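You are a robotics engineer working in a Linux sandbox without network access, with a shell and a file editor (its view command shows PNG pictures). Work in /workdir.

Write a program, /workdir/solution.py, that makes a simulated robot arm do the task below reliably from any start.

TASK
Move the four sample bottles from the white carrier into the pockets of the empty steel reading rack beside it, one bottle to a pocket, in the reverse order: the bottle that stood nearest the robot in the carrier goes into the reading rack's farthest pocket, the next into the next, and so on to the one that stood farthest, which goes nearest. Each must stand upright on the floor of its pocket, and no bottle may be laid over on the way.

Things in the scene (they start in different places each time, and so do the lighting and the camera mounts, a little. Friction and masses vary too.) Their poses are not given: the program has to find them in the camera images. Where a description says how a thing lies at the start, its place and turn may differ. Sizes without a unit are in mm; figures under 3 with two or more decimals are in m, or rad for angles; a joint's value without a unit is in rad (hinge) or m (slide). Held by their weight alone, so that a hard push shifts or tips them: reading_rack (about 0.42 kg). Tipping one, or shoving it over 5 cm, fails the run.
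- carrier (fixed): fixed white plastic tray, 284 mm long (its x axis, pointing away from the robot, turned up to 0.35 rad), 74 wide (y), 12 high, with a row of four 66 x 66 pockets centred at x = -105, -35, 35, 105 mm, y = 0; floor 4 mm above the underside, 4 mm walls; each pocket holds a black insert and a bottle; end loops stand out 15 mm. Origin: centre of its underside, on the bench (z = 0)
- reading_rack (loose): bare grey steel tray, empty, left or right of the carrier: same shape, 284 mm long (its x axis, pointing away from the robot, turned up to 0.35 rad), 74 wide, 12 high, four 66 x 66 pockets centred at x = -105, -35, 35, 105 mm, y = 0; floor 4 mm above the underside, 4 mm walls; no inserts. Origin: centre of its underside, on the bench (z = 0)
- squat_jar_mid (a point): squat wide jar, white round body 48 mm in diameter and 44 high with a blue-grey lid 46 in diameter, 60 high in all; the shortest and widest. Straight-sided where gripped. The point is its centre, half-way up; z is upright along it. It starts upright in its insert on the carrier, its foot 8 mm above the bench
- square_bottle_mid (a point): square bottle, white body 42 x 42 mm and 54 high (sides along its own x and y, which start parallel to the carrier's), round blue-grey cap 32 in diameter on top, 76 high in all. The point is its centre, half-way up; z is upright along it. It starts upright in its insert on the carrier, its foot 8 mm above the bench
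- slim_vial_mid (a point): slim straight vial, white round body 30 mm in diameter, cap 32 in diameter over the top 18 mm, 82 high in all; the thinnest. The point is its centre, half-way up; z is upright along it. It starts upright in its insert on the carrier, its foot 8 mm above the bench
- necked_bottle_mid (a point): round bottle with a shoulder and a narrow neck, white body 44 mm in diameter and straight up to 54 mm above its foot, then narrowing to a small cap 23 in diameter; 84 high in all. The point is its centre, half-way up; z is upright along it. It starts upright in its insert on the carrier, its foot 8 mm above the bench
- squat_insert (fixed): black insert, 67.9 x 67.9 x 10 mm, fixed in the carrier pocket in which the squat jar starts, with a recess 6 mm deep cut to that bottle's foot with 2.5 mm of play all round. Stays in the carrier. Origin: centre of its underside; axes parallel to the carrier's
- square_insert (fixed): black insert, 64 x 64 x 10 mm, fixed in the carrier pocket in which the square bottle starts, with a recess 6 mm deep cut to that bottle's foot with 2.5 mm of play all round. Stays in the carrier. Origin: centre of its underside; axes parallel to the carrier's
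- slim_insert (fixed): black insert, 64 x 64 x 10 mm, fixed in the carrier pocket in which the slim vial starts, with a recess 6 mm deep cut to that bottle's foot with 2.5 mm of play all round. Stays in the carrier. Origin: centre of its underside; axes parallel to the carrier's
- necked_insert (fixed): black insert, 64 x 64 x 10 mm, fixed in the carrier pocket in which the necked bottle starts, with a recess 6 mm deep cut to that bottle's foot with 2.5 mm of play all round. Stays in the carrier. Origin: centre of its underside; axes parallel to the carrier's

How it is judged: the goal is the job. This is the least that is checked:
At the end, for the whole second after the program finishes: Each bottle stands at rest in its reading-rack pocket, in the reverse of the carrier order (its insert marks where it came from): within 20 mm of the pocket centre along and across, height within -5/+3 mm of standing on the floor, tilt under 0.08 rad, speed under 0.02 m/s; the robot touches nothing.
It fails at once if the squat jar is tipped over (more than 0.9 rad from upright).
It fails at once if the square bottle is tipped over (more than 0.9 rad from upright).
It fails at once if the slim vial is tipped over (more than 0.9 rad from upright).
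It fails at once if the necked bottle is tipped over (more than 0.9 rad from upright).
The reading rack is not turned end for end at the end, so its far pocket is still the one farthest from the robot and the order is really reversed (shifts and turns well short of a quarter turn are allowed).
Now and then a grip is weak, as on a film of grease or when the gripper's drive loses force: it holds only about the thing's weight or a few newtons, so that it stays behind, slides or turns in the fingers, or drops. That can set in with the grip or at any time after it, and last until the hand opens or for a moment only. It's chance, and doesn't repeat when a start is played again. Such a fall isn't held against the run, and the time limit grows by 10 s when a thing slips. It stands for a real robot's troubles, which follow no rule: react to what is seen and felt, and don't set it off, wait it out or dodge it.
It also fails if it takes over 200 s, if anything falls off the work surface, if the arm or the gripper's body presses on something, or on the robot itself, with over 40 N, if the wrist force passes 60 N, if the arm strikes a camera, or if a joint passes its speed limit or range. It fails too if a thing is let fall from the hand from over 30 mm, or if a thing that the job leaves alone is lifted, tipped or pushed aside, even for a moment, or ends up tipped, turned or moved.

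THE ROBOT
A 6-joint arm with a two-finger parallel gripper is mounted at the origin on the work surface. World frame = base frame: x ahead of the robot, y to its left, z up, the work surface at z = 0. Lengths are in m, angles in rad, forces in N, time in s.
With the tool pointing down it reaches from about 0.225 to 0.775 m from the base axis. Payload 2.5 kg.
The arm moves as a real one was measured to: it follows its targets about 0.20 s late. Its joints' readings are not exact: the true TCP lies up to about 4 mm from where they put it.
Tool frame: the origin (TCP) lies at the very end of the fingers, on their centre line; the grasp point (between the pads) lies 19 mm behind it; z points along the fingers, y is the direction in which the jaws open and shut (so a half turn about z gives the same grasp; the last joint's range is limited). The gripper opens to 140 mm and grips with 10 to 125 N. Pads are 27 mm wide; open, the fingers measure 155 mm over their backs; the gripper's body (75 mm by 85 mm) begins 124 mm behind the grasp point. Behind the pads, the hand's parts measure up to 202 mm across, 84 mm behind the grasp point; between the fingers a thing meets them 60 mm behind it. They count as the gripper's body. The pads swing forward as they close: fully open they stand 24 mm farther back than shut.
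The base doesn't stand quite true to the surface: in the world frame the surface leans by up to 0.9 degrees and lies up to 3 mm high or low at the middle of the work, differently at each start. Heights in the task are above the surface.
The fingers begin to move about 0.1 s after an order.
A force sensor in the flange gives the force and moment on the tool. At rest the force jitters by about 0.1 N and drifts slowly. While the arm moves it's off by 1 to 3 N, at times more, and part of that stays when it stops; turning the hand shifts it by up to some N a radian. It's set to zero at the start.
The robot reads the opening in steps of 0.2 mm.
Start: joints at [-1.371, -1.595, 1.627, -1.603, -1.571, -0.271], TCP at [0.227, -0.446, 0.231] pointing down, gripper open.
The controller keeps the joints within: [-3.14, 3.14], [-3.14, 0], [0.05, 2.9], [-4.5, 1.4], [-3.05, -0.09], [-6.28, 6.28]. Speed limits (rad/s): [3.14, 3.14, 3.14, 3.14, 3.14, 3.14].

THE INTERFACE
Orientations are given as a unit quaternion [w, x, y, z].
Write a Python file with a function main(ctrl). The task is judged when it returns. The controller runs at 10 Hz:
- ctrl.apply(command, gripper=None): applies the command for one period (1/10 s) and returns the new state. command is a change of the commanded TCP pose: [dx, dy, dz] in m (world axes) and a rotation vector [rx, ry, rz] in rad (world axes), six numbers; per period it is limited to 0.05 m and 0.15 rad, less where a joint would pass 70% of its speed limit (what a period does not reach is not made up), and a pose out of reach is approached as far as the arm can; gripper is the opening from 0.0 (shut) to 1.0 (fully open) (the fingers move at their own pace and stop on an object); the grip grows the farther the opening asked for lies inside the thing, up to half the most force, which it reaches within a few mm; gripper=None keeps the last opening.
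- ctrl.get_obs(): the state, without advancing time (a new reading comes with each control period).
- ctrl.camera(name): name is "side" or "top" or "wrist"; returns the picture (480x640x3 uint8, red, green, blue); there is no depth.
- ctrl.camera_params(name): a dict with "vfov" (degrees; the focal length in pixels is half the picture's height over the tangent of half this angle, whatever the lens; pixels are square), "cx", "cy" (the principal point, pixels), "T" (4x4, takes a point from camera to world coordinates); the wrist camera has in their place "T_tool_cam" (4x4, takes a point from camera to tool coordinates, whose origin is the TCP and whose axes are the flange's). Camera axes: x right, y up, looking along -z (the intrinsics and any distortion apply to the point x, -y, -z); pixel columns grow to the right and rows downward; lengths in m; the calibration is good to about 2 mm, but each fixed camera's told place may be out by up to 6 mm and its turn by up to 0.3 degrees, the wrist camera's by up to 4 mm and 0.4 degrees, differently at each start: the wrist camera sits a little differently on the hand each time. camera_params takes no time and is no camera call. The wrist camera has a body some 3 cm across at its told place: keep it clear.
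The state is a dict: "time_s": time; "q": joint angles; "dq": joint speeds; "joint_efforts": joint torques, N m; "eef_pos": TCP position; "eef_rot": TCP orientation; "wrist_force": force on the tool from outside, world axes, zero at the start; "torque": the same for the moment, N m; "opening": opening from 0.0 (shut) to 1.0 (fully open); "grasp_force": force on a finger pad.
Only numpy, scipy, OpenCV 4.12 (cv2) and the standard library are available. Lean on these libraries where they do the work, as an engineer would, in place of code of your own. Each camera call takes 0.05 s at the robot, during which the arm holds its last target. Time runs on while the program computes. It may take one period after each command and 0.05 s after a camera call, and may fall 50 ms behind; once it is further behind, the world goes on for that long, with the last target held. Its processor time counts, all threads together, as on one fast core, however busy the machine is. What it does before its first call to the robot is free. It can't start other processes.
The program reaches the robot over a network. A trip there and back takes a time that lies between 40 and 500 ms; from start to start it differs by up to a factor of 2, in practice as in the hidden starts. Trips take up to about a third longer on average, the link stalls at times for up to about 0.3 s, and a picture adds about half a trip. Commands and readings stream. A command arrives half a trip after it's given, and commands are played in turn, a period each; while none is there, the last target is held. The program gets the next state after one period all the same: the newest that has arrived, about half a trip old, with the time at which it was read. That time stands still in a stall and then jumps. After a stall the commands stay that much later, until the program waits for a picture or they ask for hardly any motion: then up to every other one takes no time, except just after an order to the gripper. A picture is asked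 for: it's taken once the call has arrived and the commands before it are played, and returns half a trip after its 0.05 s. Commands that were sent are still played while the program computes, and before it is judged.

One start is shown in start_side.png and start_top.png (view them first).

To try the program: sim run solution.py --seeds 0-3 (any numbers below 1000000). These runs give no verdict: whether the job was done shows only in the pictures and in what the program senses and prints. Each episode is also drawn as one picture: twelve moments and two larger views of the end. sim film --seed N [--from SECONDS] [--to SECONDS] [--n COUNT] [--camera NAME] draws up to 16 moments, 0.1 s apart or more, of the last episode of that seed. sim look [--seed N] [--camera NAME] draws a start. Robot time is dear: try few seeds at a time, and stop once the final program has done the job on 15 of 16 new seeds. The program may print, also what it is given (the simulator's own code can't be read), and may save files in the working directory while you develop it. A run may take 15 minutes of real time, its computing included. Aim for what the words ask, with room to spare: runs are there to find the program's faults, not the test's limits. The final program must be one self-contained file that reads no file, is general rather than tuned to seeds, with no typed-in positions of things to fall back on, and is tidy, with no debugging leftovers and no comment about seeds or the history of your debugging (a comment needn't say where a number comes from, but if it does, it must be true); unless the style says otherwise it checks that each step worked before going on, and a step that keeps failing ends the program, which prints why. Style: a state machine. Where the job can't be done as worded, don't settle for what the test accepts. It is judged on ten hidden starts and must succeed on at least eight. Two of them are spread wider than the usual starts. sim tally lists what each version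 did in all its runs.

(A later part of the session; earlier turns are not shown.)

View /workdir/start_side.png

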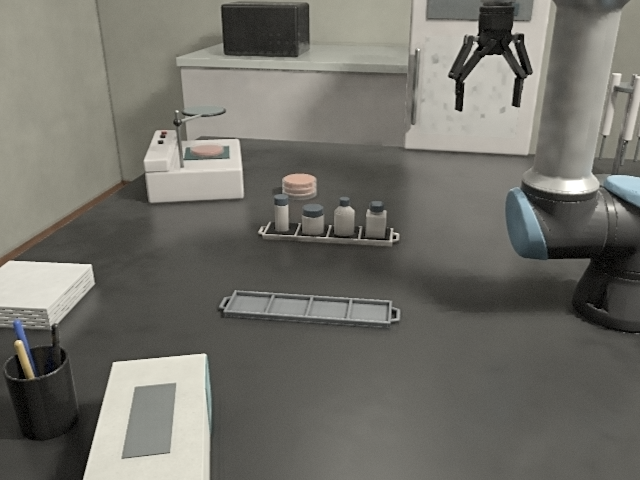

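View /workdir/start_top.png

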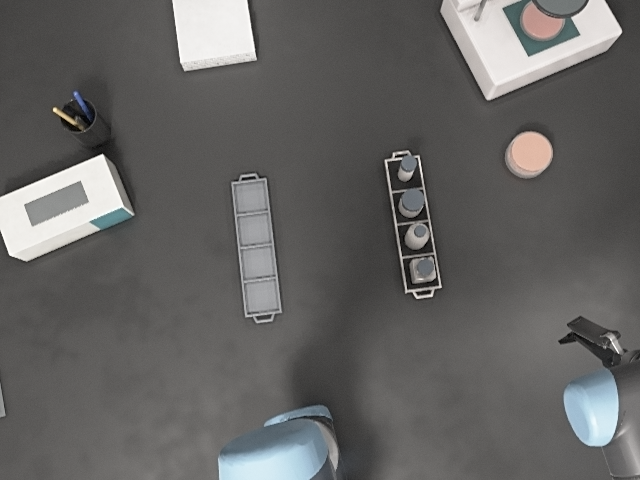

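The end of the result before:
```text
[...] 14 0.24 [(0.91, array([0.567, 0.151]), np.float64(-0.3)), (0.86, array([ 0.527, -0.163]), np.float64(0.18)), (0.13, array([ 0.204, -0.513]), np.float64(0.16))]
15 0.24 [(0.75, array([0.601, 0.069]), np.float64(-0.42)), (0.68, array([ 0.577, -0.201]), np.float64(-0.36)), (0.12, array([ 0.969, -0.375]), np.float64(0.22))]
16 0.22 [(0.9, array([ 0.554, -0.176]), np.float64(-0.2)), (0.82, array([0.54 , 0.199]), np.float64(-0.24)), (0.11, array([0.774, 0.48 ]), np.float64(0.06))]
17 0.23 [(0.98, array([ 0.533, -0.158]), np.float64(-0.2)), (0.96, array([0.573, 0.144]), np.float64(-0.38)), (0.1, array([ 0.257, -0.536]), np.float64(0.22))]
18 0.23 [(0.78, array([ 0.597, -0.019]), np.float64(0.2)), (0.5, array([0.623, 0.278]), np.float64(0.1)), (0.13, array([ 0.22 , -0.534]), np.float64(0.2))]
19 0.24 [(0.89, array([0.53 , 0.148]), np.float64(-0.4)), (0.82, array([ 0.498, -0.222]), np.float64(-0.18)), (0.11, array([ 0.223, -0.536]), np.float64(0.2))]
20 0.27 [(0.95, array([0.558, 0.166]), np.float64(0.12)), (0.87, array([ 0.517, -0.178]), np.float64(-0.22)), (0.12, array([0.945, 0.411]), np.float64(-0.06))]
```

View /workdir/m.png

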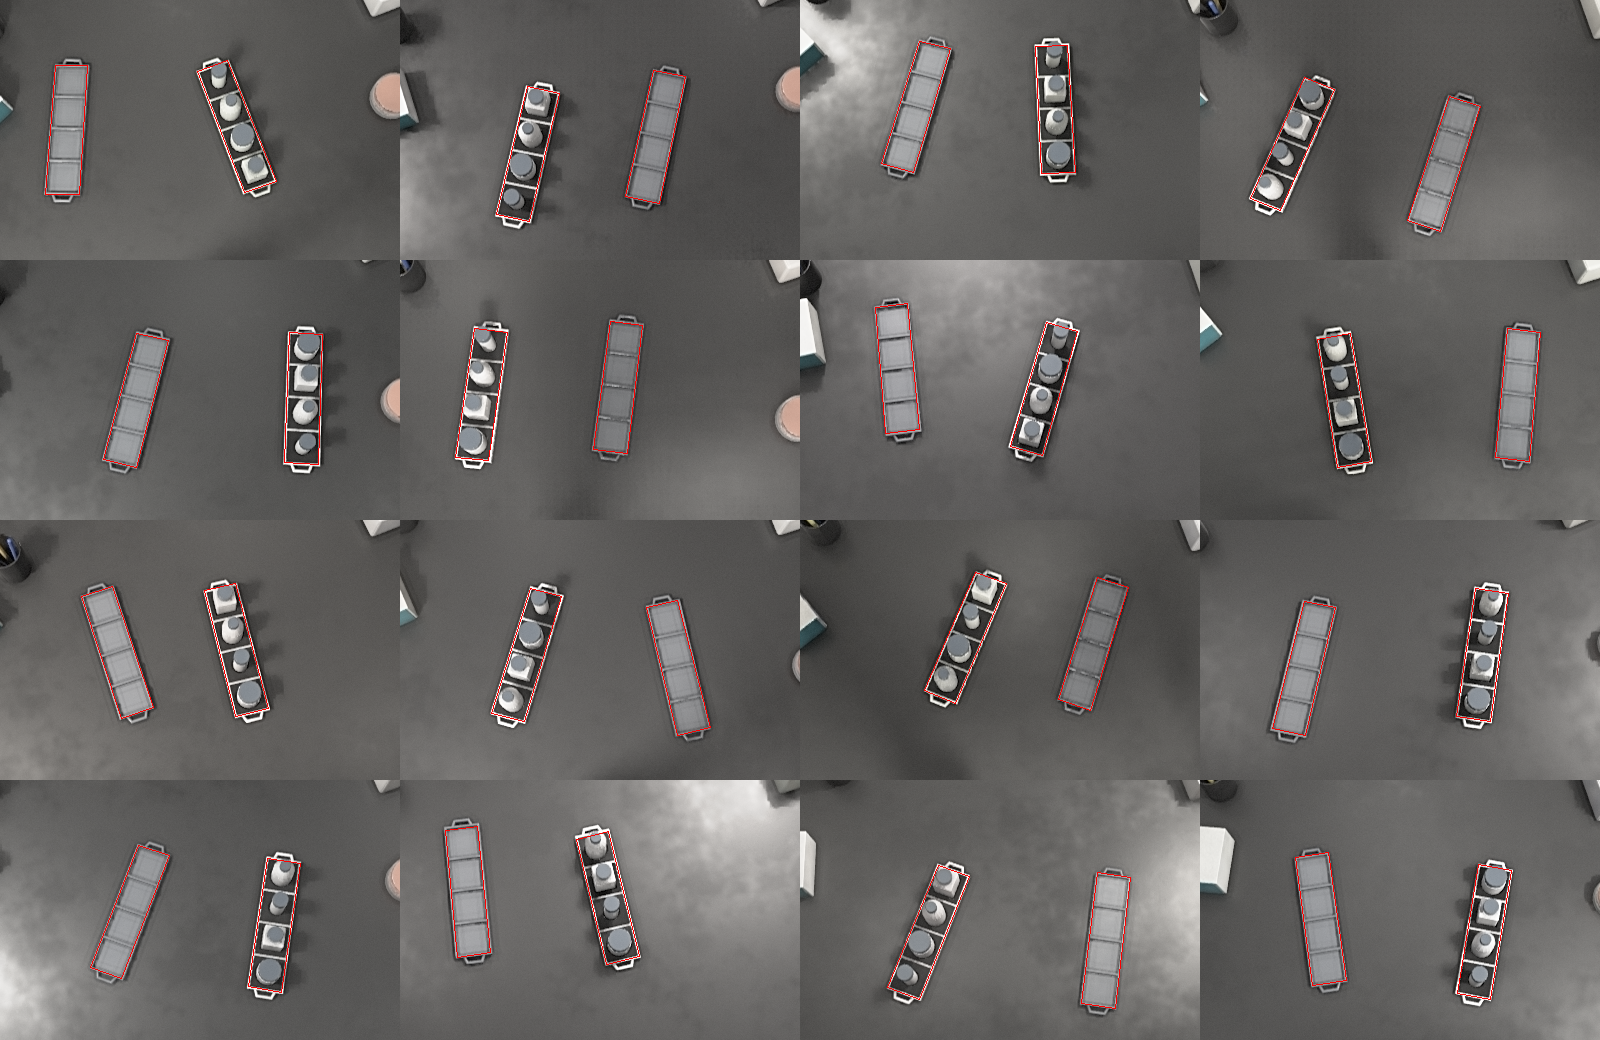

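```bash
cd /workdir; cat > vis2.py <<'E'


def wall_samples():
    """Points along the middle of a tray's wall tops, with the direction across the wall at each."""
    along = (-0.022, -0.011, 0.0, 0.011, 0.022)
    rails = [([x + a, y, WALL_TOP], [0, 1, 0]) for x in POCKET_X for a in along for y in (-RAIL_Y, RAIL_Y)]
    rungs = [([x, a, WALL_TOP], [1, 0, 0]) for x in RUNG_X for a in (*along, -0.027, 0.027)]
    return tuple(np.array(part, float) for part in zip(*rails, *rungs))


WALL_POINTS, WALL_NORMALS = wall_samples()


def match_walls(view, tray, mount, reach):
    """Looks across each wall for its bright top. Returns the model points, pixels and pixel normals."""
    step = 0.00025
    half = round(0.0035 / step)
    offsets = np.arange(-round(reach / step) - half, round(reach / step) + half + 1) * step
    tangents = np.cross(WALL_NORMALS, [0, 0, 1])
    lines = WALL_POINTS[:, None] + WALL_NORMALS[:, None] * offsets[:, None]
    profile = np.mean([sample(view.gray, view.project(transform(tray, lines + k * tangents[:, None]), mount))
                       for k in (-0.002, 0, 0.002)], axis=0)
    profile = np.log(profile + 10)
    slope = np.gradient(profile, axis=1) / step * 0.001
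    edge = round(0.002 / step)
    n = profile.shape[1]
    rise, fall = slope[:, half - edge:n - half - edge], -slope[:, half + edge:n - half + edge]
    ridge = np.nan_to_num(np.sqrt(np.clip(rise, 0, None) * np.clip(fall, 0, None)))
    ridge = cv2.GaussianBlur(ridge, (5, 1), 0)
    peak = ridge.argmax(1)
    good = (ridge.max(1) > 0.015) & (peak > 0) & (peak < ridge.shape[1] - 1)
    seen = WALL_POINTS + WALL_NORMALS * offsets[peak + half][:, None]
    pixels = view.project(transform(tray, seen), mount)
    along = view.project(transform(tray, seen + 0.001 * tangents), mount) - pixels
    normals = along[:, ::-1] * [1, -1] / np.linalg.norm(along, axis=1, keepdims=True)
    return WALL_POINTS[good], pixels[good], normals[good]


def fit_tray(views, start, tray_sigma, mount_sigma=None):
    """Fits a tray's pose, and optionally the camera mount, to the walls seen in the views.

    Returns the pose, the mount and the share of wall points that agree with them."""
    sigma = np.r_[tray_sigma, () if mount_sigma is None else mount_sigma]

    def unpack(x):
        step = x * sigma
        return start @ nudge(step[:6]), views[0].mount @ nudge(step[6:] if len(x) > 6 else np.zeros(6))

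    def misses(x):
        tray, mount = unpack(x)
        return np.concatenate([((view.project(transform(tray, points), mount) - pixels) * normals).sum(1)
                               for view, (points, pixels, normals) in zip(views, matches)])

    def residuals(x):
        miss = misses(x) / scale
        return np.r_[np.sign(miss) * np.sqrt(np.log1p(miss ** 2)), 2 * x]

    x = np.zeros(len(sigma))
    for reach, scale in ((0.012, 3.0), (0.005, 1.0), (0.0025, 0.6)):
        matches = [match_walls(view, *unpack(x), reach) for view in views]
        x = least_squares(residuals, x, max_nfev=15).x
    return *unpack(x), np.sum(np.abs(misses(x)) < 1.5) / (len(views) * len(WALL_POINTS))
E
cat > rob.py <<'E'


def down(yaw):
    return Rot.from_euler("z", yaw) * Rot.from_euler("x", np.pi)


class Robot:
    def __init__(self, ctrl):
        self.ctrl = ctrl
        self.obs = ctrl.get_obs()
        self.position = np.array(self.obs["eef_pos"])
        self.rotation = Rot.from_quat(self.obs["eef_rot"], scalar_first=True)
        self.params = {name: ctrl.camera_params(name) for name in ("top", "side", "wrist")}
        self.mount = np.array(self.params["wrist"]["T_tool_cam"])

    def step(self, shift=(0, 0, 0), turn=(0, 0, 0), gripper=None):
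        self.obs = self.ctrl.apply(np.r_[shift, turn], gripper)
        self.position = self.position + shift
        self.rotation = Rot.from_rotvec(turn) * self.rotation

    def move(self, position, rotation=None, speed=0.25, settle=True):
        shift = np.asarray(position) - self.position
        turn = np.zeros(3) if rotation is None else (rotation * self.rotation.inv()).as_rotvec()
        n = int(15.7 * max(np.linalg.norm(shift) / speed, np.linalg.norm(turn) / 1.3)) + 2
        for share in np.diff(1 - np.cos(np.linspace(0, np.pi, n + 1))) / 2:
            self.step(shift * share, turn * share)
        if settle:
            for _ in range(40):
                self.step()
                if np.linalg.norm(self.obs["eef_pos"]-self.position)<0.0004 and np.abs(self.obs["dq"]).max()<0.01: break

    def grip(self, width, n=10):
        for _ in range(n): self.step(gripper=width/0.14)

    def look(self, name="wrist"):
        image = self.ctrl.camera(name)
        self.obs = self.ctrl.get_obs()
        if name != "wrist":
            return View(image, self.params[name], np.eye(4), np.array(self.params[name]["T"]))
        tool = pose(self.obs["eef_pos"], Rot.from_quat(self.obs["eef_rot"], scalar_first=True))
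        return View(image, self.params[name], tool, self.mount)
E
cat > rec.py <<'E'


class Rec:
    def __init__(s, c): s.c=c; s.log=[]; s.pics=[]
    def apply(s,cmd,gripper=None):
        o=s.c.apply(cmd,gripper); s.log.append((np.array(cmd),gripper,o)); return o
    def get_obs(s): return s.c.get_obs()
    def camera_params(s,n): return s.c.camera_params(n)
    def camera(s,n):
        im=s.c.camera(n); s.pics.append((n,im,s.c.get_obs())); return im
_main=main
def main(ctrl):
    import pickle,time,traceback
    r=Rec(ctrl); P={n:ctrl.camera_params(n) for n in("top","side","wrist")}
    try: _main(r)
    except Exception: print(traceback.format_exc())
    fn=f'd/run_{int(time.time()*1000)%10**8}_{int(P["top"]["cx"]*1000)%1000}.pkl'; print('saved',fn)
    pickle.dump(dict(P=P,log=r.log,pics=r.pics),open(fn,'wb'))
E
cat > ex.py <<'E'


def main(ctrl):
    np.set_printoptions(precision=4,suppress=True,linewidth=200)
    r=Robot(ctrl); top=r.look('top'); r.look('side')
    L=[T for s,T in find_ladders(top,[.52,0,0],(.4,.5),np.arange(-.6,.61,.02),2)]
    def contrast(T):
        w=sample(top.gray,top.project(transform(T,WALL_POINTS))); f=sample(top.gray,top.project(transform(T,[[x+a,b,.012] for x in POCKET_X for a in(-.025,.025) for b in (-.025,.025)])))
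        return np.median(w)/np.median(f)
    print([contrast(T) for T in L]); rack,car=sorted(L,key=contrast)
    V=[]
    for dy,h in((-1.5,.18),(0,.13),(1.5,.18)):
        r.move(transform(rack,[0,0,h]),down(heading(rack)+dy)); V.append(r.look())
    s=[.01,.01,.006,.01,.01,.03]
    r0=rack; rack,m,q=fit_tray(V,rack,s,[.0025]*3+[.005]*3)
    print('rack',q,rack[:3,3]-r0[:3,3],rack[:3,2],'mount',m[:3,3]-r.mount[:3,3],Rot.from_matrix(m[:3,:3]@r.mount[:3,:3].T).as_rotvec()); r.mount=m
    V=[]
    for x in(-.09,.01):
        r.move(transform(car,[x,0,.15]),down(heading(car))); V.append(r.look())
    c0=car; car,_,q=fit_tray(V,car,s); print('car',q,car[:3,3]-c0[:3,3],car[:3,2])
    for i in range(4):
        x=POCKET_X[i]
        r.move(transform(car,[x,0,.12]),down(heading(car))); r.grip(.08,1); r.look()
        r.move(transform(car,[x,0,.008+.02]),speed=.12); r.look(); f0=r.obs['wrist_force']
        for w in np.arange(.06,.02,-.004): r.grip(w,1)
        r.grip(.02,6); r.look(); print(i,'grip',r.obs['opening']*140,r.obs['grasp_force'],r.obs['wrist_force']-f0,r.obs['time_s'])
        r.move(transform(car,[x,0,.008+.02+.016]),speed=.05); r.look(); print('lift',r.obs['wrist_force']-f0)
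        sg=np.sign(rack[1,3]-car[1,3])
        r.move(transform(car,[x,sg*.08,.044]),speed=.12,settle=False)
        r.move(transform(rack,[-x,-sg*.08,.044]),down(heading(rack)),speed=.15); r.look(); r.look('side')
        r.move(transform(rack,[-x,0,.044]),speed=.12); r.look()
        r.move(transform(rack,[-x,0,.028]),speed=.05); r.grip(.02,3); f0=r.obs['wrist_force']; z0=transform(rack,[-x,0,.024])[2]
        for k in range(30):
            r.step([0,0,-.0003]); 
            if r.obs['wrist_force'][2]-f0[2]>3: break
        print('touch',r.obs['eef_pos'][2]-z0,r.position[2]-z0,r.obs['time_s']); r.grip(.02,6); print(r.obs['wrist_force']-f0)
        r.grip(.08,6); r.look()
        r.move(transform(rack,[-x,0,.12])); r.look()
    r.move(transform(rack,[-.03,0,.15])); r.look(); r.look('side')
E
cat vis.py vis2.py rob.py ex.py rec.py > explore.py; sim run explore.py --seeds 2-3
```

```text
seed 2: ran (98.15 s, 0.28 s of it while the program computed)
  peaks (forces smoothed over 0.04 s; joint_speed as a share of its limit): {'wrist_N': 17.17, 'joint_speed': 0.47}
  printed:
    [np.float32(3.812014), np.float32(1.130784)]
    rack 1.0 [-0.0052 -0.0011 -0.0002] [-0.0057  0.0025  1.    ] mount [ 0.0016 -0.0021 -0.    ] [0.0022 0.002  0.0008]
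    car 0.88 [-0.0068  0.0005  0.0018] [-0.0017  0.0001  1.    ]
    0 grip 30.646 60.845556126732845 [-0.6233 -0.985   1.8996] 20.2917
    lift [-0.1938 -0.319  -1.2625]
    touch -0.000669331966650373 -0.001700077508311696 32.475
    [-1.8571  0.6084  9.8662]
    1 grip 44.974 61.07013410422951 [-5.398  -2.3228 11.3847] 42.55
    lift [ 0.4402  0.1301 -1.7275]
    touch -9.666758177081028e-05 -0.0011000775083117066 53.075
    [-2.1859  1.163  11.9683]
    2 grip 41.591 60.959059045126196 [-3.5973 -1.6031  7.8052] 62.6167
    lift [-0.0719 -0.2905 -2.2801]
    touch -0.0002326471021602966 -0.0014000775083116979 72.325
    [-3.013   1.259  17.0517]
    3 grip 40.198 61.66806221008301 [-2.1932 -1.6097  5.1362] 81.8333
    lift [-0.0643  0.0172 -2.8093]
    touch -0.0003661532068093207 -0.0014000775083117013 92.05
    [-3.6348  1.6435 18.6961]
    saved d/run_20163294_451.pkl
seed 3: ran (98.8 s, 0.36 s of it while the program computed)
  peaks (forces smoothed over 0.04 s; joint_speed as a share of its limit): {'wrist_N': 13.92, 'joint_speed': 0.37}
  printed:
    [np.float32(1.1101155), np.float32(3.917889)]
    rack 1.0 [0.0008 0.0047 0.0031] [-0.0113  0.0008  0.9999] mount [-0.0002 -0.0021  0.0005] [-0.0027  0.0002  0.0008]
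    car 0.84 [0.0022 0.0055 0.0015] [-0.0097 -0.0001  1.    ]
    0 grip 44.576 61.025356873869896 [-4.7514  0.1315 10.868 ] 21.6667
    lift [-0.1737 -0.21   -2.3558]
    touch 0.0024657183787338034 0.0015997449385759602 31.6583
    [-2.3942 -0.7183  9.2043]
    1 grip 41.391999999999996 61.14098241145257 [-2.801  -0.4732  7.4682] 41.3083
    lift [ 0.009  -0.0253 -2.2444]
    touch 0.0010836167208161038 9.97449385759415e-05 50.8917
    [-2.7961 -0.4109 11.3956]
    2 grip 40.198 61.80560231208801 [-0.9762 -0.8342  3.7926] 60.2917
    lift [ 0.6056 -0.1789 -1.8118]
    touch -0.00022728547818750763 -0.0011002550614240582 70.5917
    [-2.5731 -0.7055 10.9028]
    3 grip 30.446999999999996 60.87896707380423 [ 0.0284 -0.2634  1.0654] 80.4
    lift [ 0.1963  0.5889 -1.1312]
    touch -0.0018427297710901583 -0.002900255061424075 92.6
    [-2.9626 -2.9339 13.6727]
    saved d/run_20162773_451.pkl
seed 2 drawn, picture: /workdir/pics/film_3_2.png
seed 3 drawn, picture: /workdir/pics/film_3_3.png
2 run
```

View /workdir/pics/film_3_2.png

```bash
cd /workdir; cat > show.py <<'E'
import cv2,numpy as np,pickle,sys
D=pickle.load(open(sys.argv[1],'rb')); a,b=int(sys.argv[2]),int(sys.argv[3])
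ims=[]
for k,(n,im,o) in list(enumerate(D['pics']))[a:b]:
    im=cv2.resize(im,(480,360),interpolation=cv2.INTER_AREA); cv2.putText(im,f"{k} t={o['time_s']:.1f}",(5,20),0,.6,(255,255,0),2); ims.append(im)
while len(ims)%4: ims.append(ims[0]*0)
cv2.imwrite('m.png',np.vstack([np.hstack(ims[i:i+4]) for i in range(0,len(ims),4)])[...,::-1])
E
python3 show.py d/run_20163294_451.pkl 2 22; python3 -c "
import pickle,numpy as np
np.set_printoptions(precision=4,suppress=True,linewidth=200)
D=pickle.load(open('d/run_20163294_451.pkl','rb'))
for c,g,o in D['log']:
    if 40<o['time_s']<45 or 51.5<o['time_s']<55: print(round(o['time_s'],2),c[2].round(4),g and round(g*140),o['eef_pos'],o['wrist_force'].round(1),o['torque'].round(2),round(o['opening']*140,1),round(o['grasp_force'],1))
"
```

View /workdir/m.png

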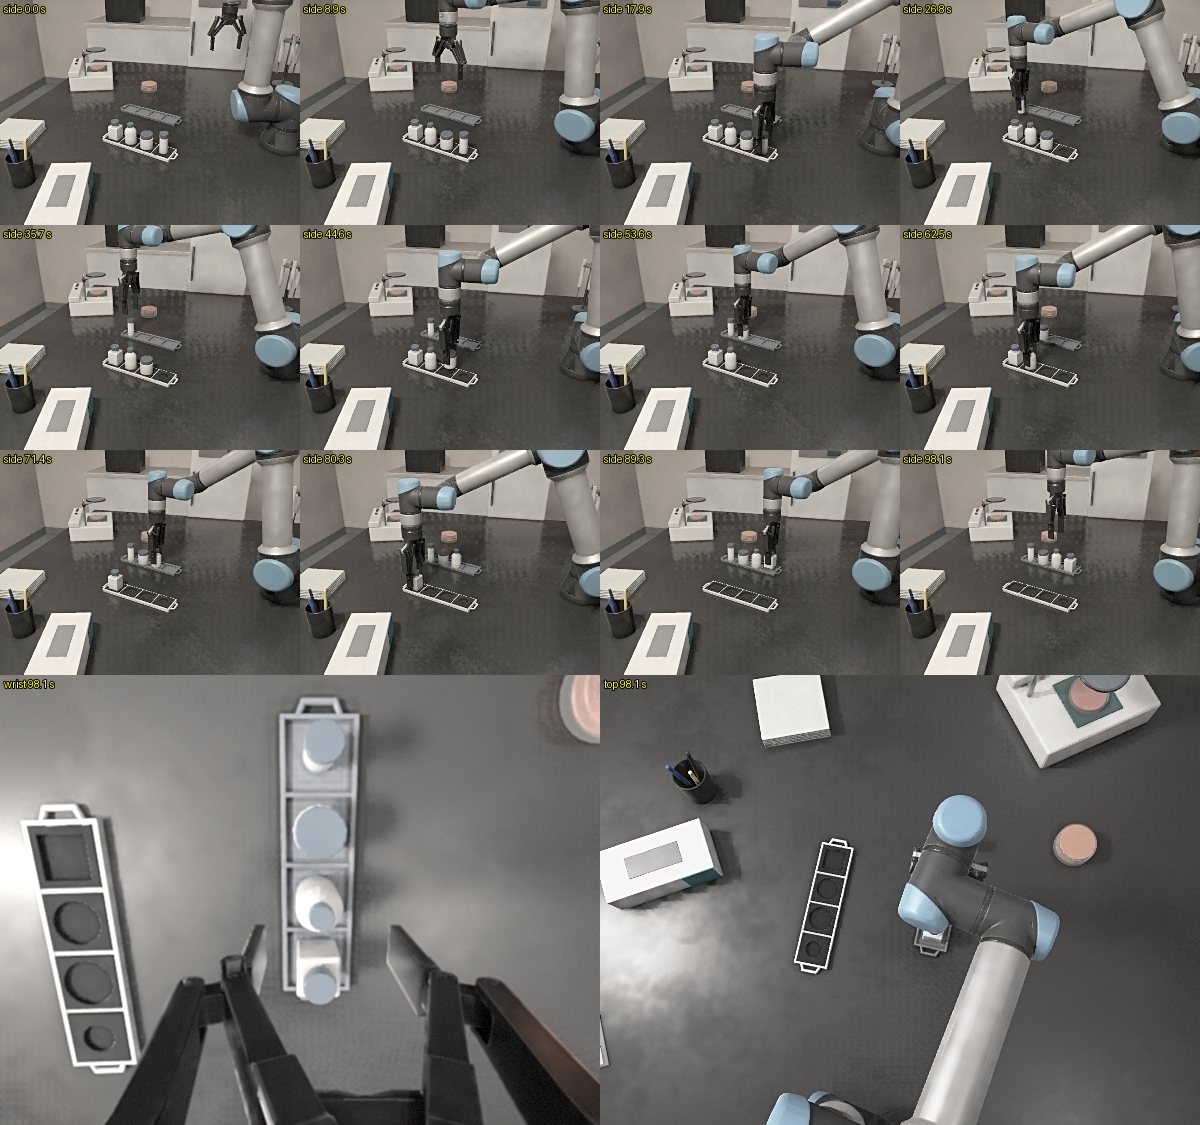

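```text
40.03 -0.0012 None [0.5018 0.1454 0.0405] [-0.2  1.4 -0.1] [ 0.01 -0.   -0.02] 80.0 0.0
40.13 0 None [0.5018 0.1454 0.0353] [ 0.3  1.2 -0.1] [ 0.01 -0.   -0.  ] 80.0 0.0
40.23 0 None [0.5017 0.1454 0.0321] [0.1 1.5 0.1] [-0.  0. -0.] 80.0 0.0
40.33 0 None [0.5018 0.1455 0.0307] [ 0.2  1.5 -0. ] [ 0.  0. -0.] 80.0 0.0
40.38 0 None [0.5018 0.1455 0.0303] [0.3 1.7 0. ] [-0.01 -0.   -0.01] 80.0 0.0
40.53 0 None [0.5018 0.1455 0.0298] [ 0.1  1.6 -0.1] [ 0.01 -0.01 -0.  ] 80.0 0.0
40.84 0 60 [0.5018 0.1455 0.0297] [-0.   1.7  0.1] [-0.01 -0.   -0.01] 80.0 0.0
40.94 0 56 [0.5018 0.1455 0.0297] [ 0.1  1.5 -0. ] [ 0.01  0.   -0.01] 80.0 0.0
41.04 0 52 [0.5018 0.1455 0.0297] [0.1 1.6 0.1] [ 0.02  0.   -0.01] 60.7 0.0
41.14 0 48 [0.5018 0.1455 0.0297] [0.  1.6 0.1] [ 0.    0.01 -0.01] 55.9 0.0
41.24 0 44 [0.5018 0.1455 0.0297] [0.2 1.8 0.2] [0. 0. 0.] 51.9 0.0
41.34 0 40 [0.5018 0.1453 0.0298] [-0.5  0.   1.6] [-0.47  0.25 -0.01] 48.2 1.8
41.44 0 36 [0.5019 0.1452 0.0301] [-4.6 -0.7  9.3] [-0.69  1.47  0.01] 45.6 44.7
41.54 0 32 [0.5019 0.1452 0.0302] [-5.2 -0.8 11.6] [-0.75  1.85  0.01] 45.0 61.1
41.64 0 28 [0.5019 0.1453 0.0303] [-5.6 -0.8 11.6] [-0.75  1.84  0.01] 45.0 61.1
41.74 0 24 [0.5019 0.1452 0.0302] [-5.4 -0.7 11.3] [-0.75  1.84  0.02] 45.0 61.1
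41.84 0 20 [0.5019 0.1452 0.0302] [-5.5 -0.9 11.5] [-0.75  1.84  0.01] 45.0 61.1
41.94 0 20 [0.5019 0.1452 0.0302] [-5.4 -0.7 11.4] [-0.74  1.85  0.01] 45.0 61.1
42.04 0 20 [0.5019 0.1452 0.0302] [-5.2 -0.7 11.6] [-0.75  1.84  0.02] 45.0 61.1
42.14 0 20 [0.5019 0.1453 0.0302] [-5.6 -0.9 11.6] [-0.74  1.85  0.01] 45.0 61.1
42.24 0 20 [0.5019 0.1452 0.0303] [-5.4 -0.7 11.4] [-0.75  1.85  0.01] 45.0 61.1
42.34 0 20 [0.5019 0.1452 0.0302] [-5.6 -0.5 11.5] [-0.75  1.85  0.02] 45.0 61.1
42.65 0.0008 None [0.5019 0.1452 0.0302] [-5.4 -0.6 11.5] [-0.74  1.85  0.02] 45.0 61.1
42.75 0.0022 None [0.5019 0.1452 0.0303] [-4.5 -0.4  9.2] [-0.73  1.56  0.01] 45.0 61.0
42.85 0.0032 None [0.5018 0.1452 0.0304] [ 0.1  1.5 -1.7] [ 0.   -0.05 -0.01] 44.8 61.8
42.95 0.0036 None [0.5016 0.1454 0.0314] [ 0.1  1.2 -1.8] [ 0.01 -0.   -0.01] 44.8 61.8
43.05 0.0032 None [0.5016 0.1455 0.0336] [ 0.3  1.5 -1.7] [ 0.02 -0.01 -0.01] 44.8 61.8
43.15 0.0022 None [0.5017 0.1455 0.0366] [ 0.1  1.7 -1.1] [ 0.02  0.   -0.01] 44.8 61.8
43.25 0.0008 None [0.5017 0.1455 0.0396] [-0.2  1.4 -1.5] [ 0.01 -0.02 -0.01] 44.8 61.8
43.35 0 None [0.5017 0.1455 0.0423] [ 0.3  1.3 -1.6] [ 0.01 -0.01 -0.  ] 44.8 61.8
43.45 0 None [0.5017 0.1454 0.0442] [ 0.2  2.2 -1.3] [ 0.02  0.   -0.01] 44.8 61.8
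43.55 0 None [0.5017 0.1455 0.045 ] [ 0.3  1.7 -1.4] [ 0.01  0.   -0.  ] 44.8 61.8
43.65 0 None [0.5017 0.1455 0.0454] [ 0.   1.9 -1.8] [ 0.02 -0.   -0.01] 44.8 61.8
43.96 -0.0 None [0.5017 0.1455 0.0456] [ 0.2  1.8 -1.6] [ 0.01 -0.   -0.01] 44.8 61.8
44.06 -0.0 None [0.5016 0.1454 0.0456] [ 0.2  1.9 -1.3] [ 0.02 -0.01 -0.01] 44.8 61.8
44.16 -0.0 None [0.5014 0.1447 0.0456] [ 0.4  1.9 -1.7] [ 0.05 -0.01 -0.01] 44.8 61.8
44.26 -0.0 None [0.5008 0.1427 0.0456] [ 0.4  2.3 -1.6] [ 0.06 -0.02  0.  ] 44.8 61.8
44.36 -0.0 None [0.4996 0.1385 0.0456] [ 0.1  2.3 -1.5] [ 0.06 -0.01 -0.  ] 44.8 61.8
44.46 -0.0 None [0.4979 0.1325 0.0456] [ 0.   2.1 -1.1] [ 0.06 -0.01 -0.01] 44.8 61.8
44.56 -0.0 None [0.4957 0.1247 0.0456] [-0.4  2.  -2. ] [ 0.05 -0.01 -0.01] 44.8 61.8
44.66 -0.0 None [0.493  0.1158 0.0456] [ 0.   2.3 -1.5] [ 0.02 -0.01 -0.02] 44.8 61.8
44.76 -0.0 None [0.4903 0.1062 0.0456] [ 0.4  1.9 -0.9] [ 0.01 -0.01 -0.01] 44.8 61.8
44.86 -0.0 None [0.4875 0.0967 0.0456] [-0.2  1.8 -1.4] [-0.02 -0.01 -0.02] 44.8 61.8
44.96 -0.0 None [0.4849 0.088  0.0456] [-0.2  1.4 -1.6] [-0.03  0.   -0.  ] 44.8 61.8
51.58 -0.0003 None [ 0.5829 -0.1476  0.0279] [ 0.   1.9 -1.1] [ 0.   -0.01 -0.01] 44.8 61.8
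51.67 -0.0003 None [ 0.5829 -0.1476  0.0278] [-0.   1.9 -1. ] [ 0.   -0.01 -0.01] 44.8 61.8
51.77 -0.0003 None [ 0.5829 -0.1476  0.0275] [ 0.   1.8 -1. ] [-0.   -0.02 -0.02] 44.8 61.8
51.88 -0.0003 None [ 0.5829 -0.1476  0.0273] [-0.3  2.  -1.2] [ 0.01 -0.01  0.  ] 44.8 61.8
51.98 -0.0003 None [ 0.5829 -0.1476  0.027 ] [ 0.1  2.  -1.2] [ 0.01  0.   -0.01] 44.8 61.8
52.08 -0.0003 None [ 0.5829 -0.1476  0.0267] [ 0.4  1.9 -1.2] [-0.01 -0.01 -0.01] 44.8 61.8
52.17 -0.0003 None [ 0.5829 -0.1476  0.0264] [ 0.4  1.9 -1. ] [-0.01 -0.02 -0.02] 44.8 61.8
52.27 -0.0003 None [ 0.5829 -0.1476  0.0261] [ 0.2  2.  -1.5] [-0.   -0.01 -0.01] 44.8 61.8
52.38 -0.0003 None [ 0.5829 -0.1476  0.0258] [ 0.3  1.7 -1.1] [ 0.   -0.02 -0.01] 44.8 61.8
52.48 -0.0003 None [ 0.5829 -0.1476  0.0255] [ 0.1  1.9 -1.2] [-0.01 -0.01  0.  ] 44.8 61.8
52.58 -0.0003 None [ 0.5829 -0.1476  0.0252] [-0.   1.9 -1.5] [-0.   -0.01 -0.01] 44.8 61.8
52.67 -0.0003 None [ 0.5829 -0.1476  0.0249] [ 0.2  1.6 -1.3] [-0.   -0.01 -0.01] 44.8 61.8
52.77 -0.0003 None [ 0.5829 -0.1476  0.0246] [-0.1  1.7 -1.3] [ 0.   -0.01 -0.01] 44.8 61.8
52.88 -0.0003 None [ 0.5829 -0.1476  0.0243] [-0.2  1.4 -1.1] [-0.01 -0.01 -0.01] 44.8 61.8
52.98 -0.0003 None [ 0.5829 -0.1476  0.024 ] [-0.5  1.8  0.6] [ 0.05  0.13 -0.01] 44.8 62.0
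53.08 -0.0003 None [ 0.583  -0.1477  0.0239] [-0.8  1.9  3.3] [ 0.1   0.28 -0.02] 44.8 62.2
53.17 0 20 [ 0.5832 -0.1478  0.0239] [-1.4  2.3  6.3] [ 0.2   0.5  -0.02] 44.8 62.4
53.27 0 20 [ 0.5833 -0.1478  0.0238] [-2.1  2.7  8.7] [ 0.25  0.69 -0.03] 44.8 62.7
53.38 0 20 [ 0.5834 -0.1478  0.0238] [-2.3  2.9 10.1] [ 0.29  0.79 -0.03] 44.8 62.7
53.48 0 20 [ 0.5834 -0.1479  0.0238] [-2.5  2.7 10.2] [ 0.3   0.82 -0.03] 44.8 62.8
53.58 0 20 [ 0.5834 -0.1479  0.0238] [-2.5  3.1 10.8] [ 0.32  0.86 -0.02] 44.8 62.8
53.67 0 20 [ 0.5834 -0.1479  0.0238] [-2.4  2.9 10.9] [ 0.31  0.86 -0.01] 44.8 62.8
53.77 0 80 [ 0.5834 -0.1479  0.0238] [-2.6  3.  10.6] [ 0.32  0.86 -0.02] 44.8 62.8
53.88 0 80 [ 0.5834 -0.1479  0.0238] [-2.5  3.  10.6] [ 0.32  0.88 -0.04] 44.8 62.8
53.98 0 80 [ 0.583  -0.1477  0.0231] [-0.1  1.4  0.1] [-0.  0.  0.] 65.1 0.0
54.08 0 80 [ 0.583  -0.1477  0.023 ] [0.  1.7 0.1] [-0.   -0.   -0.01] 80.0 0.0
54.17 0 80 [ 0.583  -0.1476  0.0229] [0.1 1.7 0.2] [ 0. -0. -0.] 80.0 0.0
54.27 0 80 [ 0.583  -0.1476  0.0229] [0.1 1.6 0.1] [-0.01  0.   -0.01] 80.0 0.0
54.58 0.0037 None [ 0.583  -0.1477  0.0229] [-0.1  1.7  0.3] [ 0.    0.   -0.01] 80.0 0.0
54.68 0.0105 None [ 0.5829 -0.1476  0.0231] [ 0.2  1.5 -0.1] [ 0.    0.   -0.01] 80.0 0.0
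54.78 0.0158 None [ 0.5829 -0.1476  0.0251] [-0.2  1.7 -0.9] [-0.   -0.   -0.01] 80.0 0.0
54.88 0.0186 None [ 0.5828 -0.1476  0.0312] [ 0.1  1.9 -1. ] [-0. -0. -0.] 80.0 0.0
54.98 0.0186 None [ 0.5829 -0.1476  0.0424] [-0.1  1.4 -0.8] [ 0.   -0.   -0.01] 80.0 0.0
```

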